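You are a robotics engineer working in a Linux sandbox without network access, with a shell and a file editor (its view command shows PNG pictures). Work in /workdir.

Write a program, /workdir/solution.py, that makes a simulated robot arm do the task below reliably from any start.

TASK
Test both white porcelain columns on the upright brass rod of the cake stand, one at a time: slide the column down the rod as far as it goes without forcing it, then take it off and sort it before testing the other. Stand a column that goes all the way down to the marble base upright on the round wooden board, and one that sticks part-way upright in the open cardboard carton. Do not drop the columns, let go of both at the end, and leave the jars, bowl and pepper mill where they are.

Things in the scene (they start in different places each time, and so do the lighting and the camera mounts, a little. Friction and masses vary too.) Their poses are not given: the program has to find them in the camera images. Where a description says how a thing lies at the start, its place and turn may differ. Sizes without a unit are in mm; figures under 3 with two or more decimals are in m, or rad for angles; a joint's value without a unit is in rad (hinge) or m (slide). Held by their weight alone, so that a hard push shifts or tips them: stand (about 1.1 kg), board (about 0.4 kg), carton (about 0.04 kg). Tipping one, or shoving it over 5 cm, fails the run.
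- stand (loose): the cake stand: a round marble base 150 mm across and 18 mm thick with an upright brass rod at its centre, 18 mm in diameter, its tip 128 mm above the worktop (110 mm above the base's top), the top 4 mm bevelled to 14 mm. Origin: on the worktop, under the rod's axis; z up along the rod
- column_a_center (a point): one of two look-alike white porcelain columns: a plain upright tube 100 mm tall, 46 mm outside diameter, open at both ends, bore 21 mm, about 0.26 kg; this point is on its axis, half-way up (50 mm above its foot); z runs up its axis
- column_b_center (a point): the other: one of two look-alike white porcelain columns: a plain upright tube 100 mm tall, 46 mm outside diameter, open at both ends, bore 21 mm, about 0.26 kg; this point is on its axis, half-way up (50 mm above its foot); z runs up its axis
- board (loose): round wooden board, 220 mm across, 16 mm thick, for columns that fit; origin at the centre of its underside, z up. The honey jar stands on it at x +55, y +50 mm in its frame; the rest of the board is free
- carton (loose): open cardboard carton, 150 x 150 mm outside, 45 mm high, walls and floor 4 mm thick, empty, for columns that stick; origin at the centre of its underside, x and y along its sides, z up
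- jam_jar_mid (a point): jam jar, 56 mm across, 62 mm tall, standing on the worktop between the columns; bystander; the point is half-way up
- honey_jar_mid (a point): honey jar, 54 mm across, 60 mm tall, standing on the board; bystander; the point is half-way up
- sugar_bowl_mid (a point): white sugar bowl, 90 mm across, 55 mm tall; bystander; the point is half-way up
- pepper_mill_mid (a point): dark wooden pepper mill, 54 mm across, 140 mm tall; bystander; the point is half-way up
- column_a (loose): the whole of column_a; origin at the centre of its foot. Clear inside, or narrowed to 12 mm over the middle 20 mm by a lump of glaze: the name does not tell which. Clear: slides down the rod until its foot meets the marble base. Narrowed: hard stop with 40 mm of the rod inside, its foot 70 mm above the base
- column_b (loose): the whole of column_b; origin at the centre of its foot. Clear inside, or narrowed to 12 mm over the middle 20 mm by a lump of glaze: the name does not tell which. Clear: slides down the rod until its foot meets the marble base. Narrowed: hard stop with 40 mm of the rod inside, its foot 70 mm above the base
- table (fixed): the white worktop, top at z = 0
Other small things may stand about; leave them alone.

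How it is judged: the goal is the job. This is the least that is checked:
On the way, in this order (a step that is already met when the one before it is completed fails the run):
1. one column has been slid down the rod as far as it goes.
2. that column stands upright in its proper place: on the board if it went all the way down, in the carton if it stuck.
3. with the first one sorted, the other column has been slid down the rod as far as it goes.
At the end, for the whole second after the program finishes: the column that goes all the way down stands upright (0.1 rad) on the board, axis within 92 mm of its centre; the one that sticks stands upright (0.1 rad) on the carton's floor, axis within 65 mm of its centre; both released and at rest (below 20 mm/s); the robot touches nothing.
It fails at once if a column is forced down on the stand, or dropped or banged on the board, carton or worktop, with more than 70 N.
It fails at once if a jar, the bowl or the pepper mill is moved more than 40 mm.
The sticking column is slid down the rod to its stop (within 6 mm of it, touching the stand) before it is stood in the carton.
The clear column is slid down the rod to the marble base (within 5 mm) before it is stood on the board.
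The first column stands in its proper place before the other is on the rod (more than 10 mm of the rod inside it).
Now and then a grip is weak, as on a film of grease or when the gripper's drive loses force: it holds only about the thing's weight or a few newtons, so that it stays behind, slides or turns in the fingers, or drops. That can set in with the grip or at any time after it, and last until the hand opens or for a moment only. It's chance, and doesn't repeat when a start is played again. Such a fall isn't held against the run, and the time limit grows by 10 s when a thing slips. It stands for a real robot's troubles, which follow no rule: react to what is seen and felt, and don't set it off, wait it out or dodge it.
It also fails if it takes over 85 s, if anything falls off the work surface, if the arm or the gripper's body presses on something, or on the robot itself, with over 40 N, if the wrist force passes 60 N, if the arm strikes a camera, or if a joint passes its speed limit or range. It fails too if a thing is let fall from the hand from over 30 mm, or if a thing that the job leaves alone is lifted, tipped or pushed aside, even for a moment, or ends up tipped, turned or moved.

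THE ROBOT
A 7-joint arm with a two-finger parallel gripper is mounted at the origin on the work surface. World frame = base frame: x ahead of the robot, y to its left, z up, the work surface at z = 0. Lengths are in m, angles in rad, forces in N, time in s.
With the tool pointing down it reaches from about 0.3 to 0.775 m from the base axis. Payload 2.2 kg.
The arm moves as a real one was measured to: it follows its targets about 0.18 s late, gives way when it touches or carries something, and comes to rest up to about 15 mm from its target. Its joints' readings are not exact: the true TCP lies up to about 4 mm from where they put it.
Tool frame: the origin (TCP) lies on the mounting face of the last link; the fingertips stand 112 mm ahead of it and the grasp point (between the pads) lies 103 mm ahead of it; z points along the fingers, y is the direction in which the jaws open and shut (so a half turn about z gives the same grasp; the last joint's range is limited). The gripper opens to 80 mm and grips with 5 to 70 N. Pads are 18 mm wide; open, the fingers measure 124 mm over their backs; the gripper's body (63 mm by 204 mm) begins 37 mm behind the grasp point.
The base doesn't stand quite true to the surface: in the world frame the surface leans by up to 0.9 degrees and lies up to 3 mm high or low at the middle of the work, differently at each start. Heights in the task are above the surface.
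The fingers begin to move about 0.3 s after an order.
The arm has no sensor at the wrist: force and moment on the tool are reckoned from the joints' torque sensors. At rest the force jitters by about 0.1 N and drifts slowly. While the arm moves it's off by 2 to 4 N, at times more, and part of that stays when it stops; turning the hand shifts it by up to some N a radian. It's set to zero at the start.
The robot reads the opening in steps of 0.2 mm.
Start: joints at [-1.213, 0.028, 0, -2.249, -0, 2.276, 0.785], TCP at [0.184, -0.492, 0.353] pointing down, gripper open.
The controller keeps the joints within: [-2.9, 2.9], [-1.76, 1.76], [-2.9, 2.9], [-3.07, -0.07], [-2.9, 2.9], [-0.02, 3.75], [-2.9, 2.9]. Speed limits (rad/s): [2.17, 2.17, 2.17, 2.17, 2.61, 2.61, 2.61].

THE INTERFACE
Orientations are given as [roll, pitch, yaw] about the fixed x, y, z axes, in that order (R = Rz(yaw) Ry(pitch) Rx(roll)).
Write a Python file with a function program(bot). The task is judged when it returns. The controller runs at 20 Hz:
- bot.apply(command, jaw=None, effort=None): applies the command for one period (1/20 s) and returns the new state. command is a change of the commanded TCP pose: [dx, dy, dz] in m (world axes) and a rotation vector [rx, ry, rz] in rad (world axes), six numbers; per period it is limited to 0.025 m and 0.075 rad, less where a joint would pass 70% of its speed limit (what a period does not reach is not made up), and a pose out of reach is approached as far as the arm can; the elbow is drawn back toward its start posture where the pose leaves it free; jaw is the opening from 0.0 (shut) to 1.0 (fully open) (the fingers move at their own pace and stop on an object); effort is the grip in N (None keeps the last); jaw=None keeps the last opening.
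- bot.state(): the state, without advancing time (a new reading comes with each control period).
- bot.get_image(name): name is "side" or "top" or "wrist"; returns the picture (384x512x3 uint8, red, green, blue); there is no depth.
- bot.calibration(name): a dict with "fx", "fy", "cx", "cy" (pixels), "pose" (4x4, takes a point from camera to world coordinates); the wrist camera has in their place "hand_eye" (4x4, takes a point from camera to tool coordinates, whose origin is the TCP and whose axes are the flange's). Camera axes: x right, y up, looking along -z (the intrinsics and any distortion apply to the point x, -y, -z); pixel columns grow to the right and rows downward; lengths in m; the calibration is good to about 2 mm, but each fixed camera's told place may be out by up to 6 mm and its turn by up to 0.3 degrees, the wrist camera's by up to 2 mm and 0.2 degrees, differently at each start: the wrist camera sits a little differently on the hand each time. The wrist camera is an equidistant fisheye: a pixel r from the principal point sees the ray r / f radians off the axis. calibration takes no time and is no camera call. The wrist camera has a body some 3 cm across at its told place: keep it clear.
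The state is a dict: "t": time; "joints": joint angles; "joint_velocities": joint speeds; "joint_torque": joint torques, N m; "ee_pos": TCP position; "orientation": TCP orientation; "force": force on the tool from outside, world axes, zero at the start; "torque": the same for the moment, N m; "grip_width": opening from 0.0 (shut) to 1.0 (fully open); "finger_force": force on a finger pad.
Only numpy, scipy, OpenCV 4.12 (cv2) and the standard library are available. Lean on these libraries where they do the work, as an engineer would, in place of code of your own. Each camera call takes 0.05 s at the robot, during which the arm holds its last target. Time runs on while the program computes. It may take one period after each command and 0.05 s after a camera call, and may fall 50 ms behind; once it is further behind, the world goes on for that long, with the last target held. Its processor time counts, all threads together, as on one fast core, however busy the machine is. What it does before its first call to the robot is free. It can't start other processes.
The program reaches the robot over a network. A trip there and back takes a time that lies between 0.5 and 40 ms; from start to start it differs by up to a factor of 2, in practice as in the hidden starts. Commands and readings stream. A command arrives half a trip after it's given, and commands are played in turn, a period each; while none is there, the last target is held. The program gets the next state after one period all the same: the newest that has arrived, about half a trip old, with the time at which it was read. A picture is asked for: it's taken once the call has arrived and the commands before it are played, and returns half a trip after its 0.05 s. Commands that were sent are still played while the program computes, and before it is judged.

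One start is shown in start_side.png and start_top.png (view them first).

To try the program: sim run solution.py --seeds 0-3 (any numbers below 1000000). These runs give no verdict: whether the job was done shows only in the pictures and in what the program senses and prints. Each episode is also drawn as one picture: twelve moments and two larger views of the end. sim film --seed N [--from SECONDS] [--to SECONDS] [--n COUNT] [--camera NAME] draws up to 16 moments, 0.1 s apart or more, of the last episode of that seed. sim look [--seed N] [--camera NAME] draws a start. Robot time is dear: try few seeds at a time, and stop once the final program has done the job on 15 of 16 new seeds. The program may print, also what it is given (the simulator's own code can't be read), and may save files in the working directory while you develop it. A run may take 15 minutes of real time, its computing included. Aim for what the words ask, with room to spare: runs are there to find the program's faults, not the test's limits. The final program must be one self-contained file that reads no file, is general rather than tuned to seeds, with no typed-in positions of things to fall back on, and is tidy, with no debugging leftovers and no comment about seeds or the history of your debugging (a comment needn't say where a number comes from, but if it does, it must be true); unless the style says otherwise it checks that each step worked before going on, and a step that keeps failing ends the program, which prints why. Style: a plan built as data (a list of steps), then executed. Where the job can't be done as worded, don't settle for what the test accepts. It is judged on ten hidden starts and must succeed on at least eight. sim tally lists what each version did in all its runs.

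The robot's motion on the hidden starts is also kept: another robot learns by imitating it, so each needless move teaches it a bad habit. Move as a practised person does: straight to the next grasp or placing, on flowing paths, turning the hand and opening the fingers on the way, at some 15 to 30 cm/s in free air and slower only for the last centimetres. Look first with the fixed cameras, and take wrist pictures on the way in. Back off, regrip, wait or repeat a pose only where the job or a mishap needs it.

```bash
cd /workdir; ls -la; sim --help; nproc; python3 -c "import cv2,scipy;print(cv2.__version__,scipy.__version__)"
```

View /workdir/start_side.png

View /workdir/start_top.png

```text
total 540
drwxr-xr-x  3 agent agent   4096 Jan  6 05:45 .
drwxr-xr-x 23 root  root    4096 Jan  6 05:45 ..
drwxr-xr-x  2 agent agent   4096 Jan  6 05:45 pics
-rw-r--r--  1 agent agent 263007 Jan  1  1970 start_side.png
-rw-r--r--  1 agent agent 270469 Jan  1  1970 start_top.png
usage: sim [-h] {run,look,film,tally} ...

positional arguments:
  {run,look,film,tally}

options:
  -h, --help            show this help message and exit
4
4.12.0 1.16.1
```

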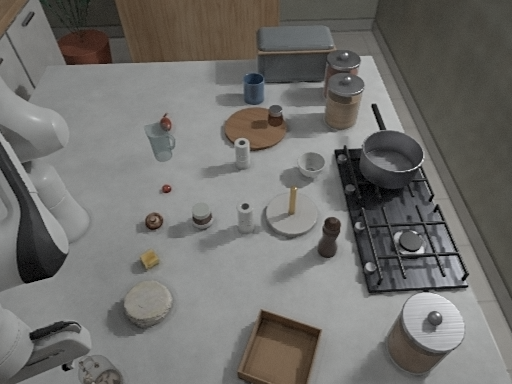

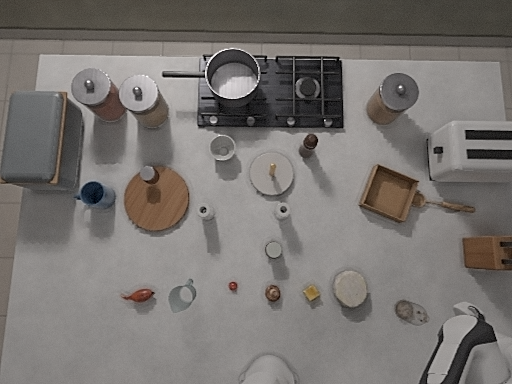

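```bash
cd /workdir; ls -la . pics; for c in run look film tally; do sim $c --help; done; sim tally
```

```text
.:
total 540
drwxr-xr-x  3 agent agent   4096 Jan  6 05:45 .
drwxr-xr-x 23 root  root    4096 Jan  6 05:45 ..
drwxr-xr-x  2 agent agent   4096 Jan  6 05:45 pics
-rw-r--r--  1 agent agent 263007 Jan  1  1970 start_side.png
-rw-r--r--  1 agent agent 270469 Jan  1  1970 start_top.png

pics:
total 8
drwxr-xr-x 2 agent agent 4096 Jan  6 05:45 .
drwxr-xr-x 3 agent agent 4096 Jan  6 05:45 ..
usage: sim run [-h] [--seeds SEEDS] [--film] program

positional arguments:
  program

options:
  -h, --help     show this help message and exit
  --seeds SEEDS
  --film
usage: sim look [-h] [--seed SEED] [--camera CAMERA]

options:
  -h, --help       show this help message and exit
  --seed SEED
  --camera CAMERA
usage: sim film [-h] [--seed SEED] [--from START] [--to STOP] [--n N]
                [--camera CAMERA]

options:
  -h, --help       show this help message and exit
  --seed SEED
  --from START
  --to STOP
  --n N
  --camera CAMERA
usage: sim tally [-h] [program]

positional arguments:
  program

options:
  -h, --help  show this help message and exit
no runs yet
```

```bash
cd /workdir; mkdir -p data; cat > grab.py <<'E'
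import numpy as np, pickle, time, os
def program(bot):
    d={'state':bot.state()}
    for n in ('top','side','wrist'):
        d[n]=bot.get_image(n); d['cal_'+n]=bot.calibration(n)
    d['top2']=bot.get_image('top')
    k=int(abs(d['cal_top']['pose'][0][3])*1e8)
    print(k, os.getcwd()); print(d['state']); print({n:d['cal_'+n] for n in ('top','side','wrist')})
    pickle.dump(d,open('/workdir/data/g_%d.pkl'%k,'wb'))
E
time sim run grab.py --seeds 0-1; ls data pics; sim look --seed 2;sim look --seed 3 --camera top
```

```text
seed 0: ran (1.66 s)
  peaks (forces smoothed over 0.04 s; joint_speed as a share of its limit): {'wrist_N': 0.06, 'joint_speed': 0.0}
  printed:
    38920385 /workdir
    {'t': 0.0, 'joints': array([-1.21312134e+00,  2.65426651e-02,  1.87527630e-04, -2.24798516e+00,
           -2.89036205e-08,  2.27614488e+00,  7.85441010e-01]), 'joint_velocities': array([-1.24110668e-03, -2.03255853e-04, -9.81112425e-04,  2.26043242e-05,
            6.39106323e-04,  2.14629985e-03,  2.77800645e-04]), 'joint_torque': array([ -0.0935012 , -28.67449458,  -0.05721454,  20.85440736,
             0.48219222,   2.26278418,   0.16373025]), 'ee_pos': array([ 0.18395891, -0.49191584,  0.35426854]), 'orientation': array([-3.14158763e+00, -1.61705780e-03, -1.21297787e+00]), 'force': array([0., 0., 0.]), 'torque': array([-0.00154132, -0.00099698, -0.00231839]), 'finger_force': 0.0, 'grip_width': 0.9997515527950311}
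    {'top': {'fx': 354.4491871653392, 'fy': 354.4491871653392, 'cx': 258.86909681105635, 'cy': 189.31908990888527, 'pose': array([[-0.00729863,  0.98358874, -0.18027734,  0.38920385],
           [-0.99995178, -0.00836327, -0.00514622,  0.02167837],
           [-0.00656948,  0.18023109,  0.98360236,  1.19647085],
           [ 0.        ,  0.        ,  0.        ,  1.        ]])}, 'side': {'fx': 400.10518352352244, 'fy': 400.10518352352244, 'cx': 264.8751635974978, 'cy': 184.60797647334692, 'pose': array([[ 0.9979593 ,  0.04634084, -0.04392906,  0.54575721],
           [-0.06374719,  0.7626905 , -0.6436144 , -0.70171688],
           [ 0.00367864,  0.64510133,  0.76408818,  0.94058278],
           [ 0.        ,  0.        ,  0.        ,  1.        ]])}, 'wrist': {'fx': 297.3186396354542, 'fy': 297.3186396354542, 'cx': 253.141645391519, 'cy': 189.2152234367205, 'hand_eye': array([[ 9.55709151e-04,  9.41112313e-01,  3.38092740e-01,
             7.22511399e-02],
           [ 9.99999531e-01, -8.46500507e-04, -4.70452731e-04,
            -1.65913470e-02],
           [-1.56553181e-04,  3.38093032e-01, -9.41112681e-01,
             2.06014551e-02],
           [ 0.00000000e+00,  0.00000000e+00,  0.00000000e+00,
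             1.00000000e+00]])}}
seed 1: ran (1.66 s)
  peaks (forces smoothed over 0.04 s; joint_speed as a share of its limit): {'wrist_N': 0.05, 'joint_speed': 0.0}
  printed:
    38561893 /workdir
    {'t': 0.0, 'joints': array([-1.21309522e+00,  2.65639472e-02,  1.04896975e-04, -2.24801311e+00,
            7.38895664e-06,  2.27621258e+00,  7.85389081e-01]), 'joint_velocities': array([-0.00101678, -0.00078737,  0.00131907,  0.00058098,  0.00068646,
            0.00130807,  0.00061827]), 'joint_torque': array([  0.34578588, -28.7599205 ,   0.37680787,  20.82131457,
             0.48434804,   2.25836172,   0.16282841]), 'ee_pos': array([ 0.18393116, -0.49192569,  0.35425119]), 'orientation': array([-3.14158425e+00, -1.63552057e-03, -1.21298723e+00]), 'force': array([0., 0., 0.]), 'torque': array([ 0.00228781, -0.00523441,  0.00154865]), 'finger_force': 0.0, 'grip_width': 0.9997515527950311}
    {'top': {'fx': 354.4491871653392, 'fy': 354.4491871653392, 'cx': 258.86909681105635, 'cy': 189.31908990888527, 'pose': array([[-0.02020589,  0.98425986, -0.17556834,  0.38561894],
           [-0.99979323, -0.02029299,  0.00129943,  0.04292243],
           [-0.00228383,  0.17555829,  0.98446639,  1.21803803],
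           [ 0.        ,  0.        ,  0.        ,  1.        ]])}, 'side': {'fx': 400.10518352352244, 'fy': 400.10518352352244, 'cx': 264.8751635974978, 'cy': 184.60797647334692, 'pose': array([[ 0.99544226,  0.0894773 , -0.03299266,  0.55665003],
           [-0.09030064,  0.77311238, -0.62780812, -0.67838105],
           [-0.03066754,  0.627926  ,  0.7776686 ,  0.96046378],
           [ 0.        ,  0.        ,  0.        ,  1.        ]])}, 'wrist': {'fx': 297.3186396354542, 'fy': 297.3186396354542, 'cx': 253.141645391519, 'cy': 189.2152234367205, 'hand_eye': array([[ 9.55709151e-04,  9.41112313e-01,  3.38092740e-01,
             7.22515086e-02],
           [ 9.99999531e-01, -8.46500507e-04, -4.70452731e-04,
            -1.65926479e-02],
           [-1.56553181e-04,  3.38093032e-01, -9.41112681e-01,
             2.05989478e-02],
           [ 0.00000000e+00,  0.00000000e+00,  0.00000000e+00,
             1.00000000e+00]])}}
2 run
data:
g_38561893.pkl
g_38920385.pkl

pics:
picture: /workdir/pics/look_1.png
picture: /workdir/pics/look_2.png

real	0m4.294s
user	0m0.021s
sys	0m0.004s
```

```bash
cd /workdir; cat > grab.py <<'E'
import numpy as np, pickle, time, os
def program(bot):
    d={'state':bot.state()}
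    for n in ('top','side','wrist'):
        d[n]=bot.get_image(n); d['cal_'+n]=bot.calibration(n)
    k=int(abs(d['cal_top']['pose'][0][3])*1e8)
    print('key',k)
    pickle.dump(d,open('/workdir/data/g_%d.pkl'%k,'wb'))
E
sim run grab.py --seeds 2-15 | grep -E "^seed|key" | paste - - | awk '{gsub(":","",$2); print $2,$NF}' > keys.txt; echo "0 38920385
1 38561893" >> keys.txt; while read s k; do mv data/g_$k.pkl data/s$s.pkl; done < keys.txt; ls data pics
python3 - <<'E'
import pickle,cv2,numpy as np
D=[pickle.load(open(f'data/s{i}.pkl','rb')) for i in range(16)]
for n in ('top','side'):
  for j in range(2):
    ims=[d[n][:,:,::-1] for d in D[j*8:j*8+8]]+[D[j]['wrist'][:,:,::-1]]
    cv2.imwrite(f'pics/m_{n}{j}.png',np.vstack([np.hstack(ims[r*3:r*3+3]) for r in range(3)]))
E
```

View /workdir/pics/m_top0.png

View /workdir/pics/m_side0.png

View /workdir/pics/m_top1.png

View /workdir/pics/m_side1.png

```text
data:
s0.pkl
s1.pkl
s10.pkl
s11.pkl
s12.pkl
s13.pkl
s14.pkl
s15.pkl
s2.pkl
s3.pkl
s4.pkl
s5.pkl
s6.pkl
s7.pkl
s8.pkl
s9.pkl

pics:
look_1.png
look_2.png
```

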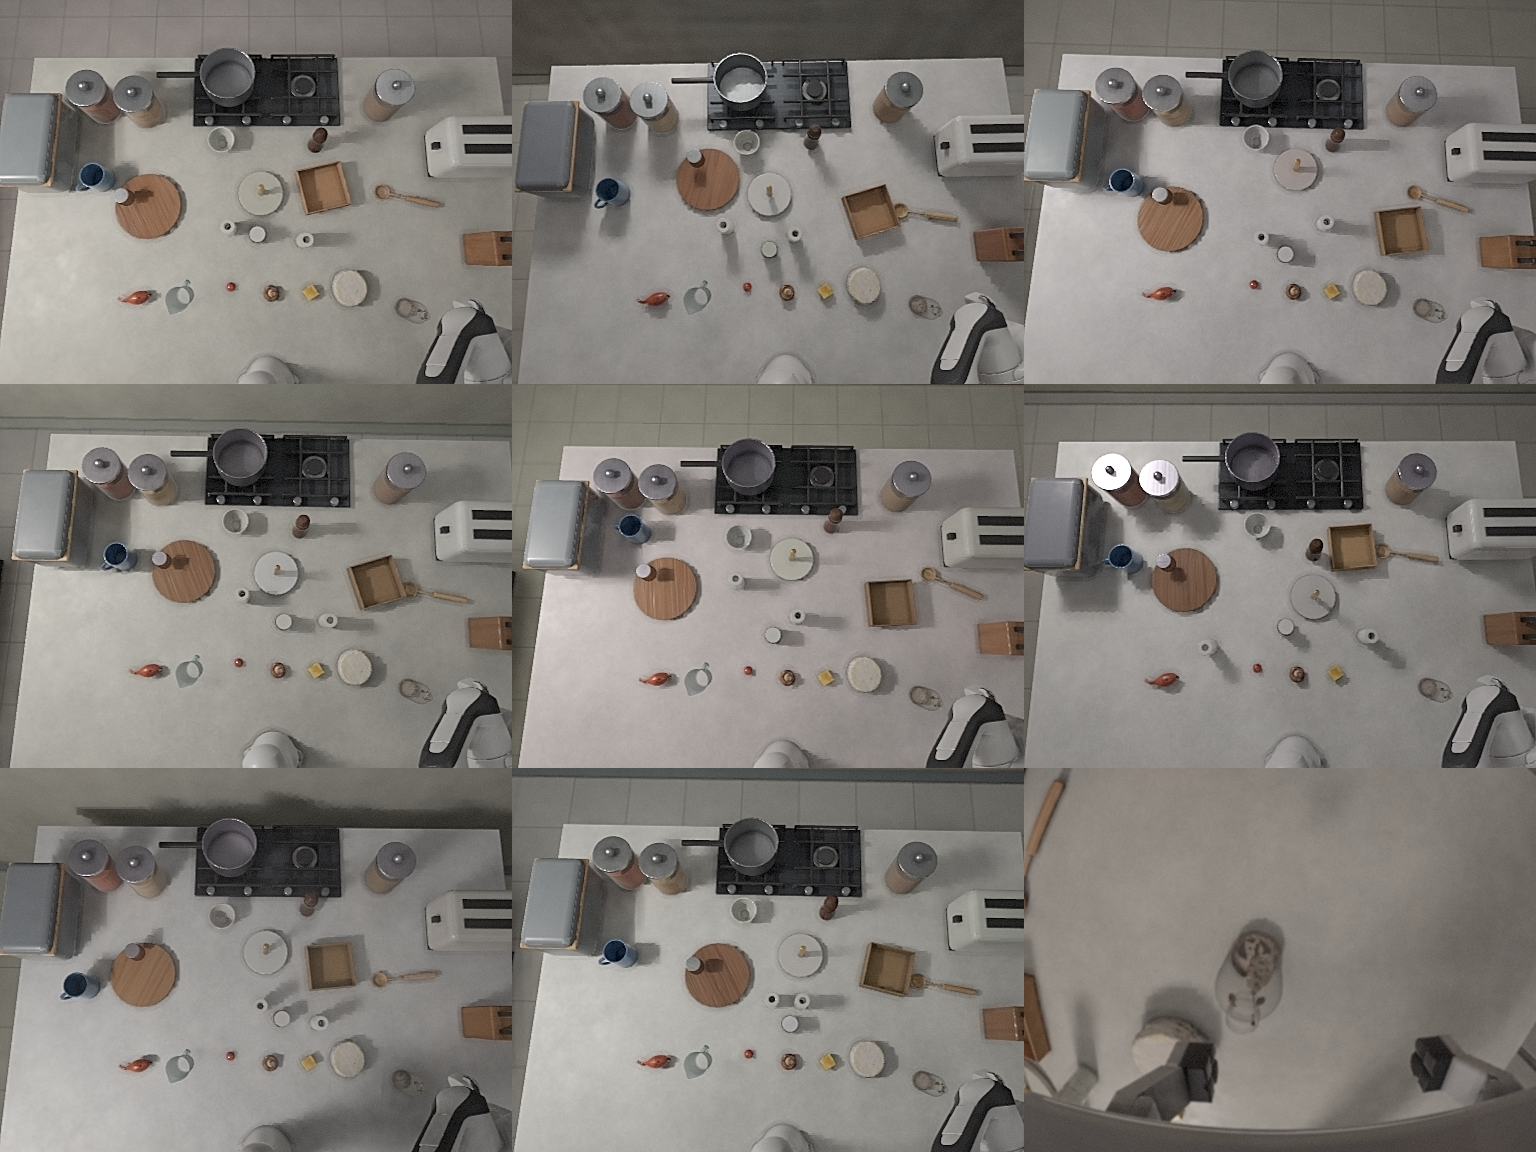

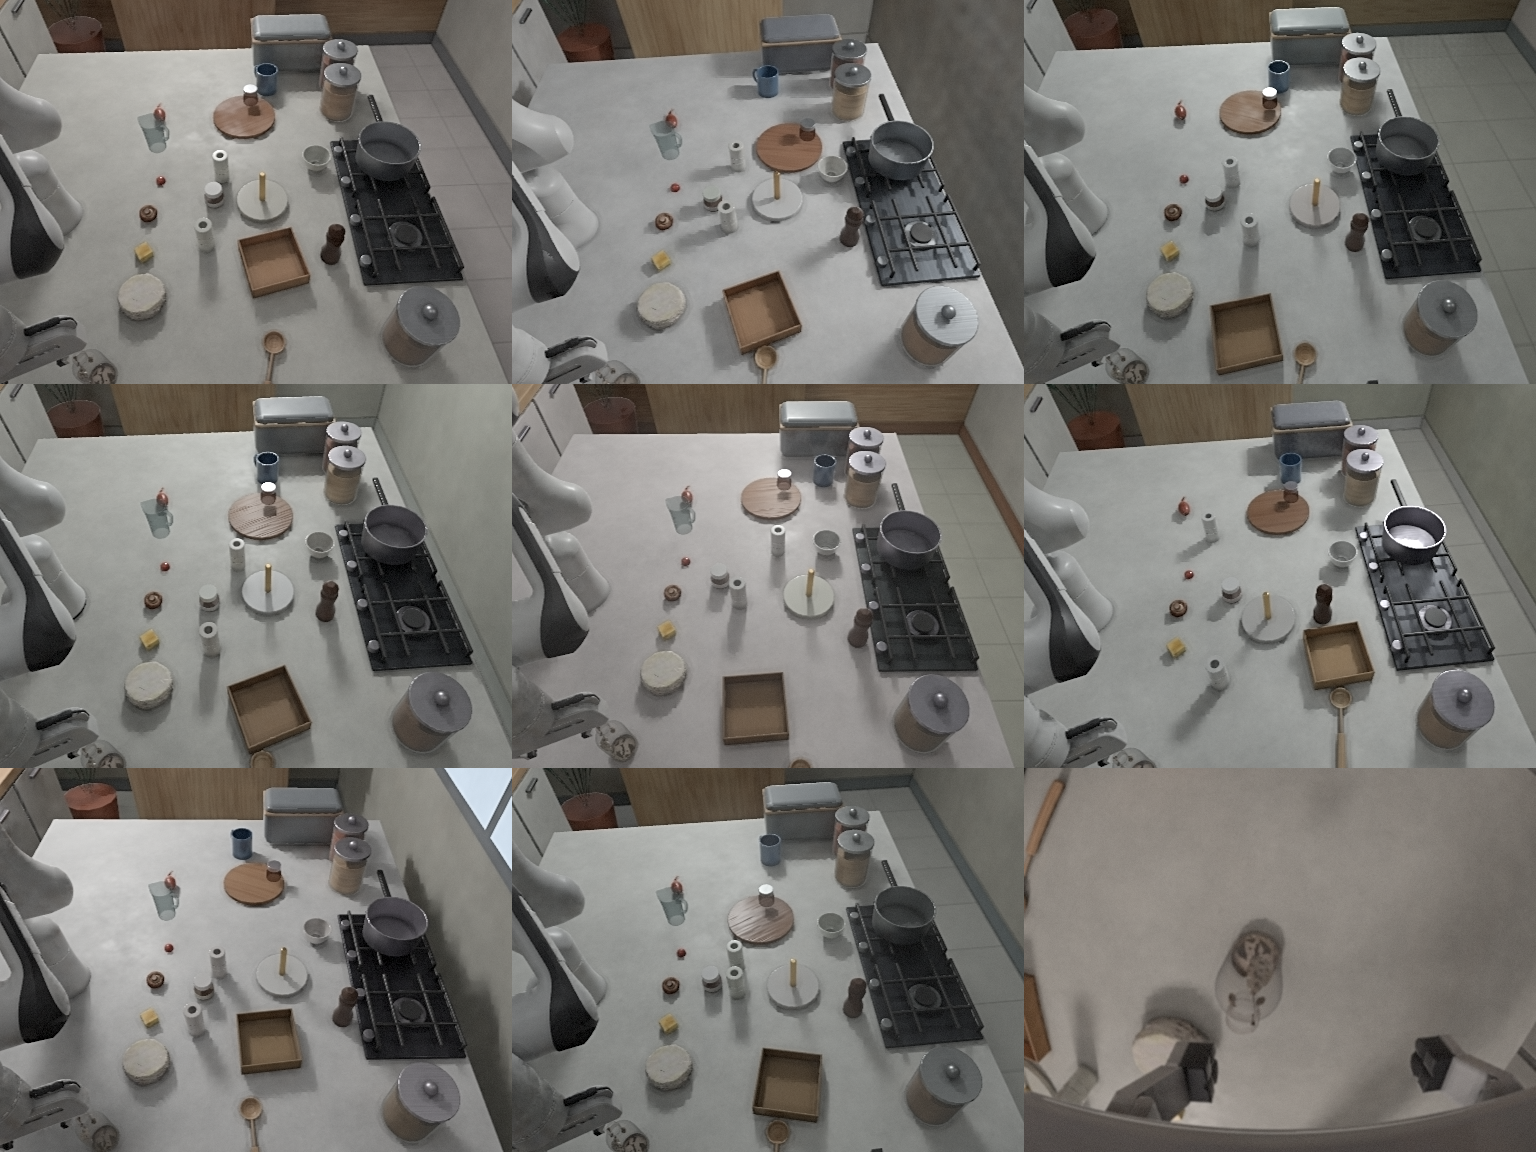

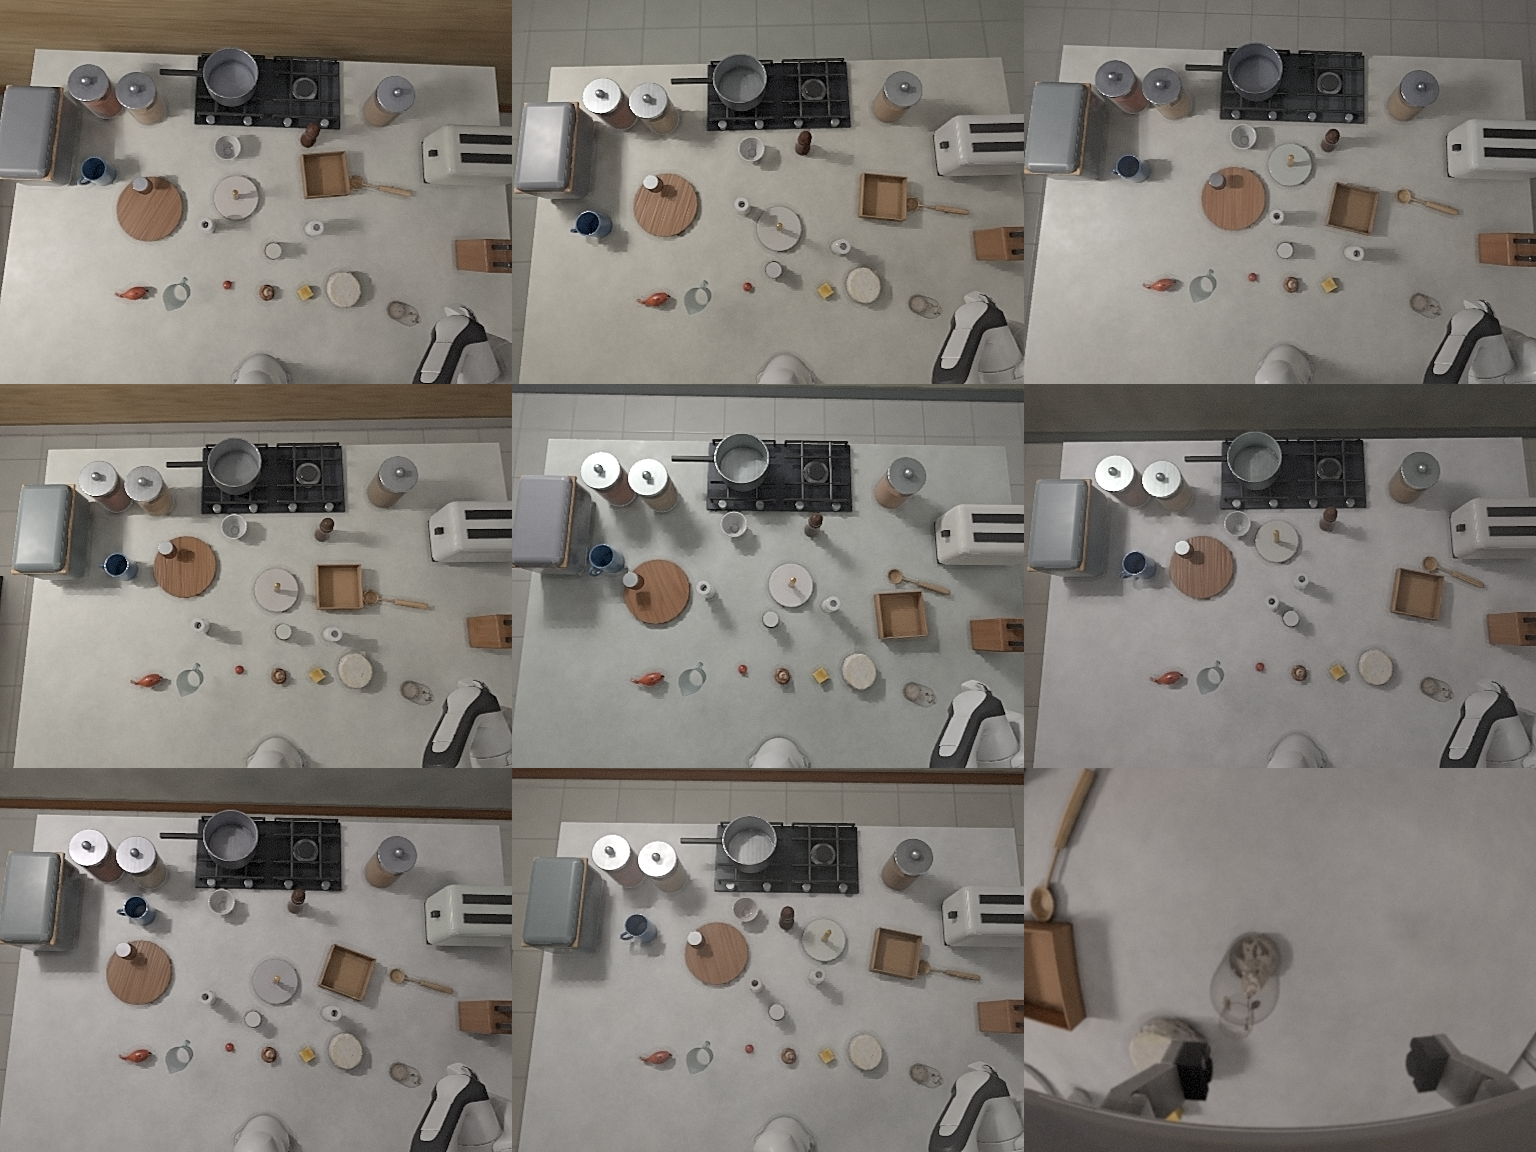

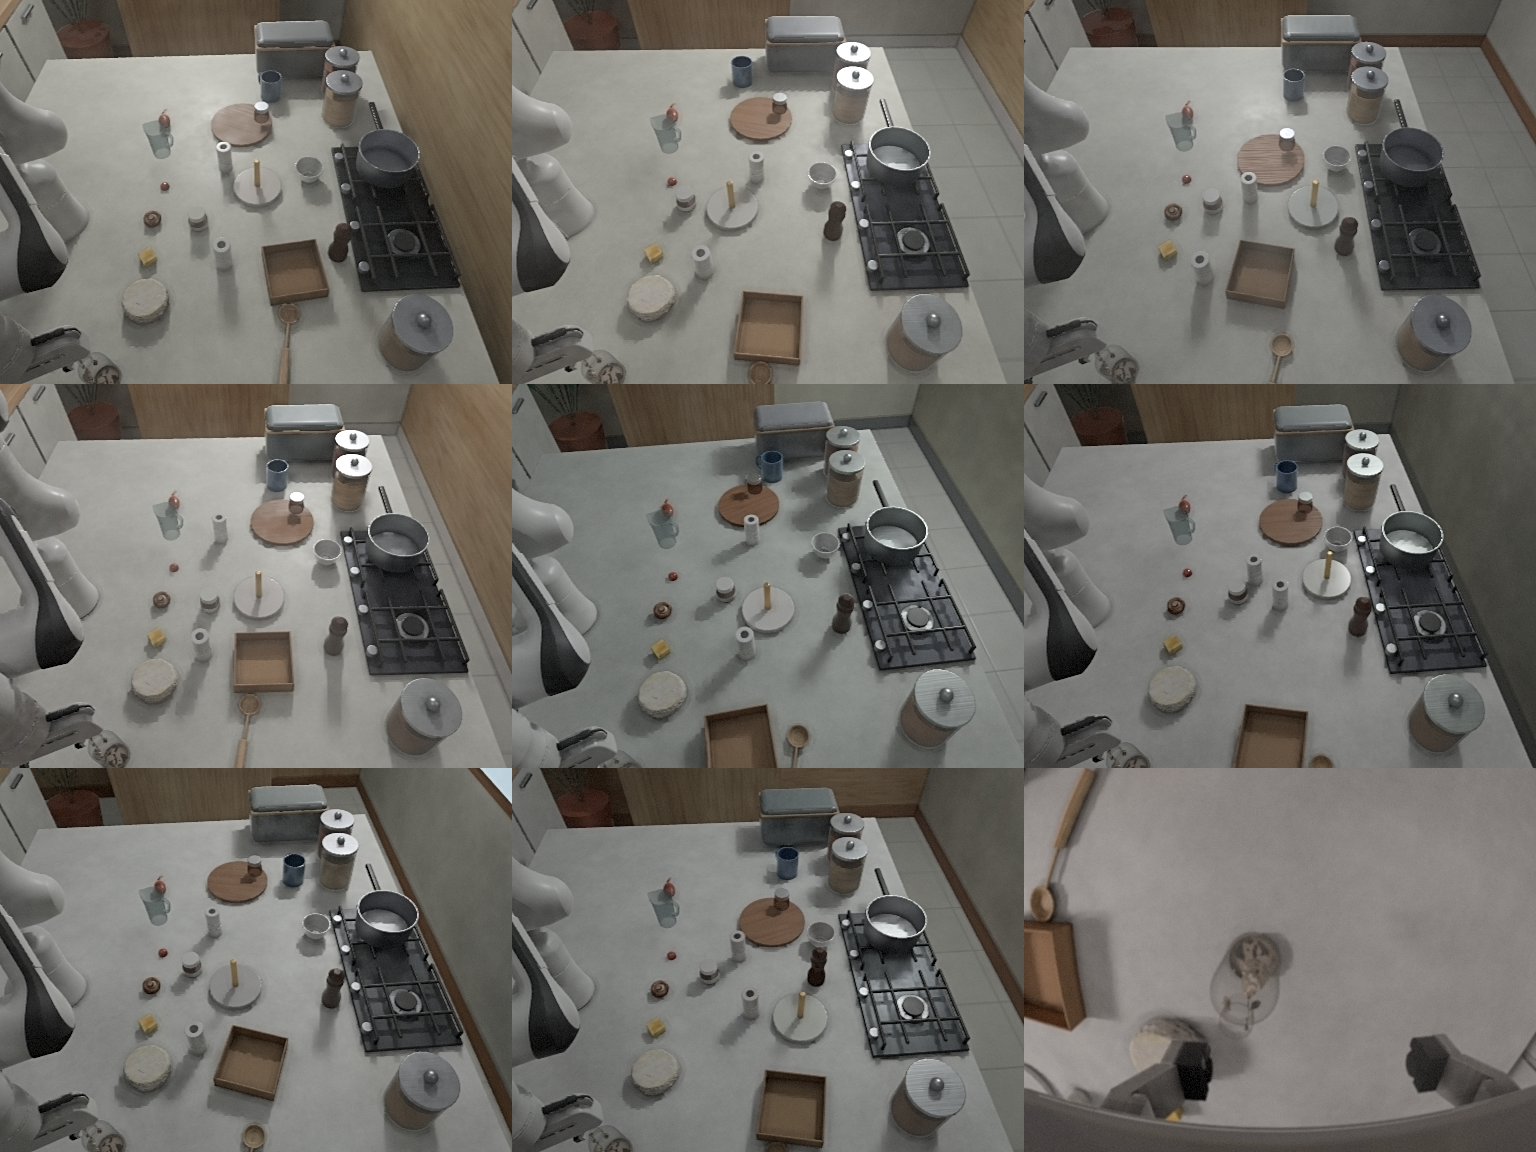

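```bash
cd /workdir; python3 - <<'E'
import pickle,cv2,numpy as np
D=[pickle.load(open(f'data/s{i}.pkl','rb')) for i in range(16)]
rows=[]
for i in (0,4,7):
    a=D[i]['top'][130:270,100:360,::-1]; b=D[i]['side'][120:260,180:360,::-1]
    rows.append(cv2.resize(np.hstack([a,b]),None,fx=3.5,fy=3.5,interpolation=cv2.INTER_CUBIC))
cv2.imwrite('pics/z.png',np.vstack(rows))
for d in D[:5]: print(d['cal_wrist']['hand_eye'][:3,3], d['cal_top'].keys())
E
```

View /workdir/pics/z.png

```text
[ 0.07225114 -0.01659135  0.02060146] dict_keys(['fx', 'fy', 'cx', 'cy', 'pose'])
[ 0.07225151 -0.01659265  0.02059895] dict_keys(['fx', 'fy', 'cx', 'cy', 'pose'])
[ 0.07224805 -0.01659295  0.02059513] dict_keys(['fx', 'fy', 'cx', 'cy', 'pose'])
[ 0.07225033 -0.01659173  0.0205999 ] dict_keys(['fx', 'fy', 'cx', 'cy', 'pose'])
[ 0.07225276 -0.01659315  0.02059899] dict_keys(['fx', 'fy', 'cx', 'cy', 'pose'])
```

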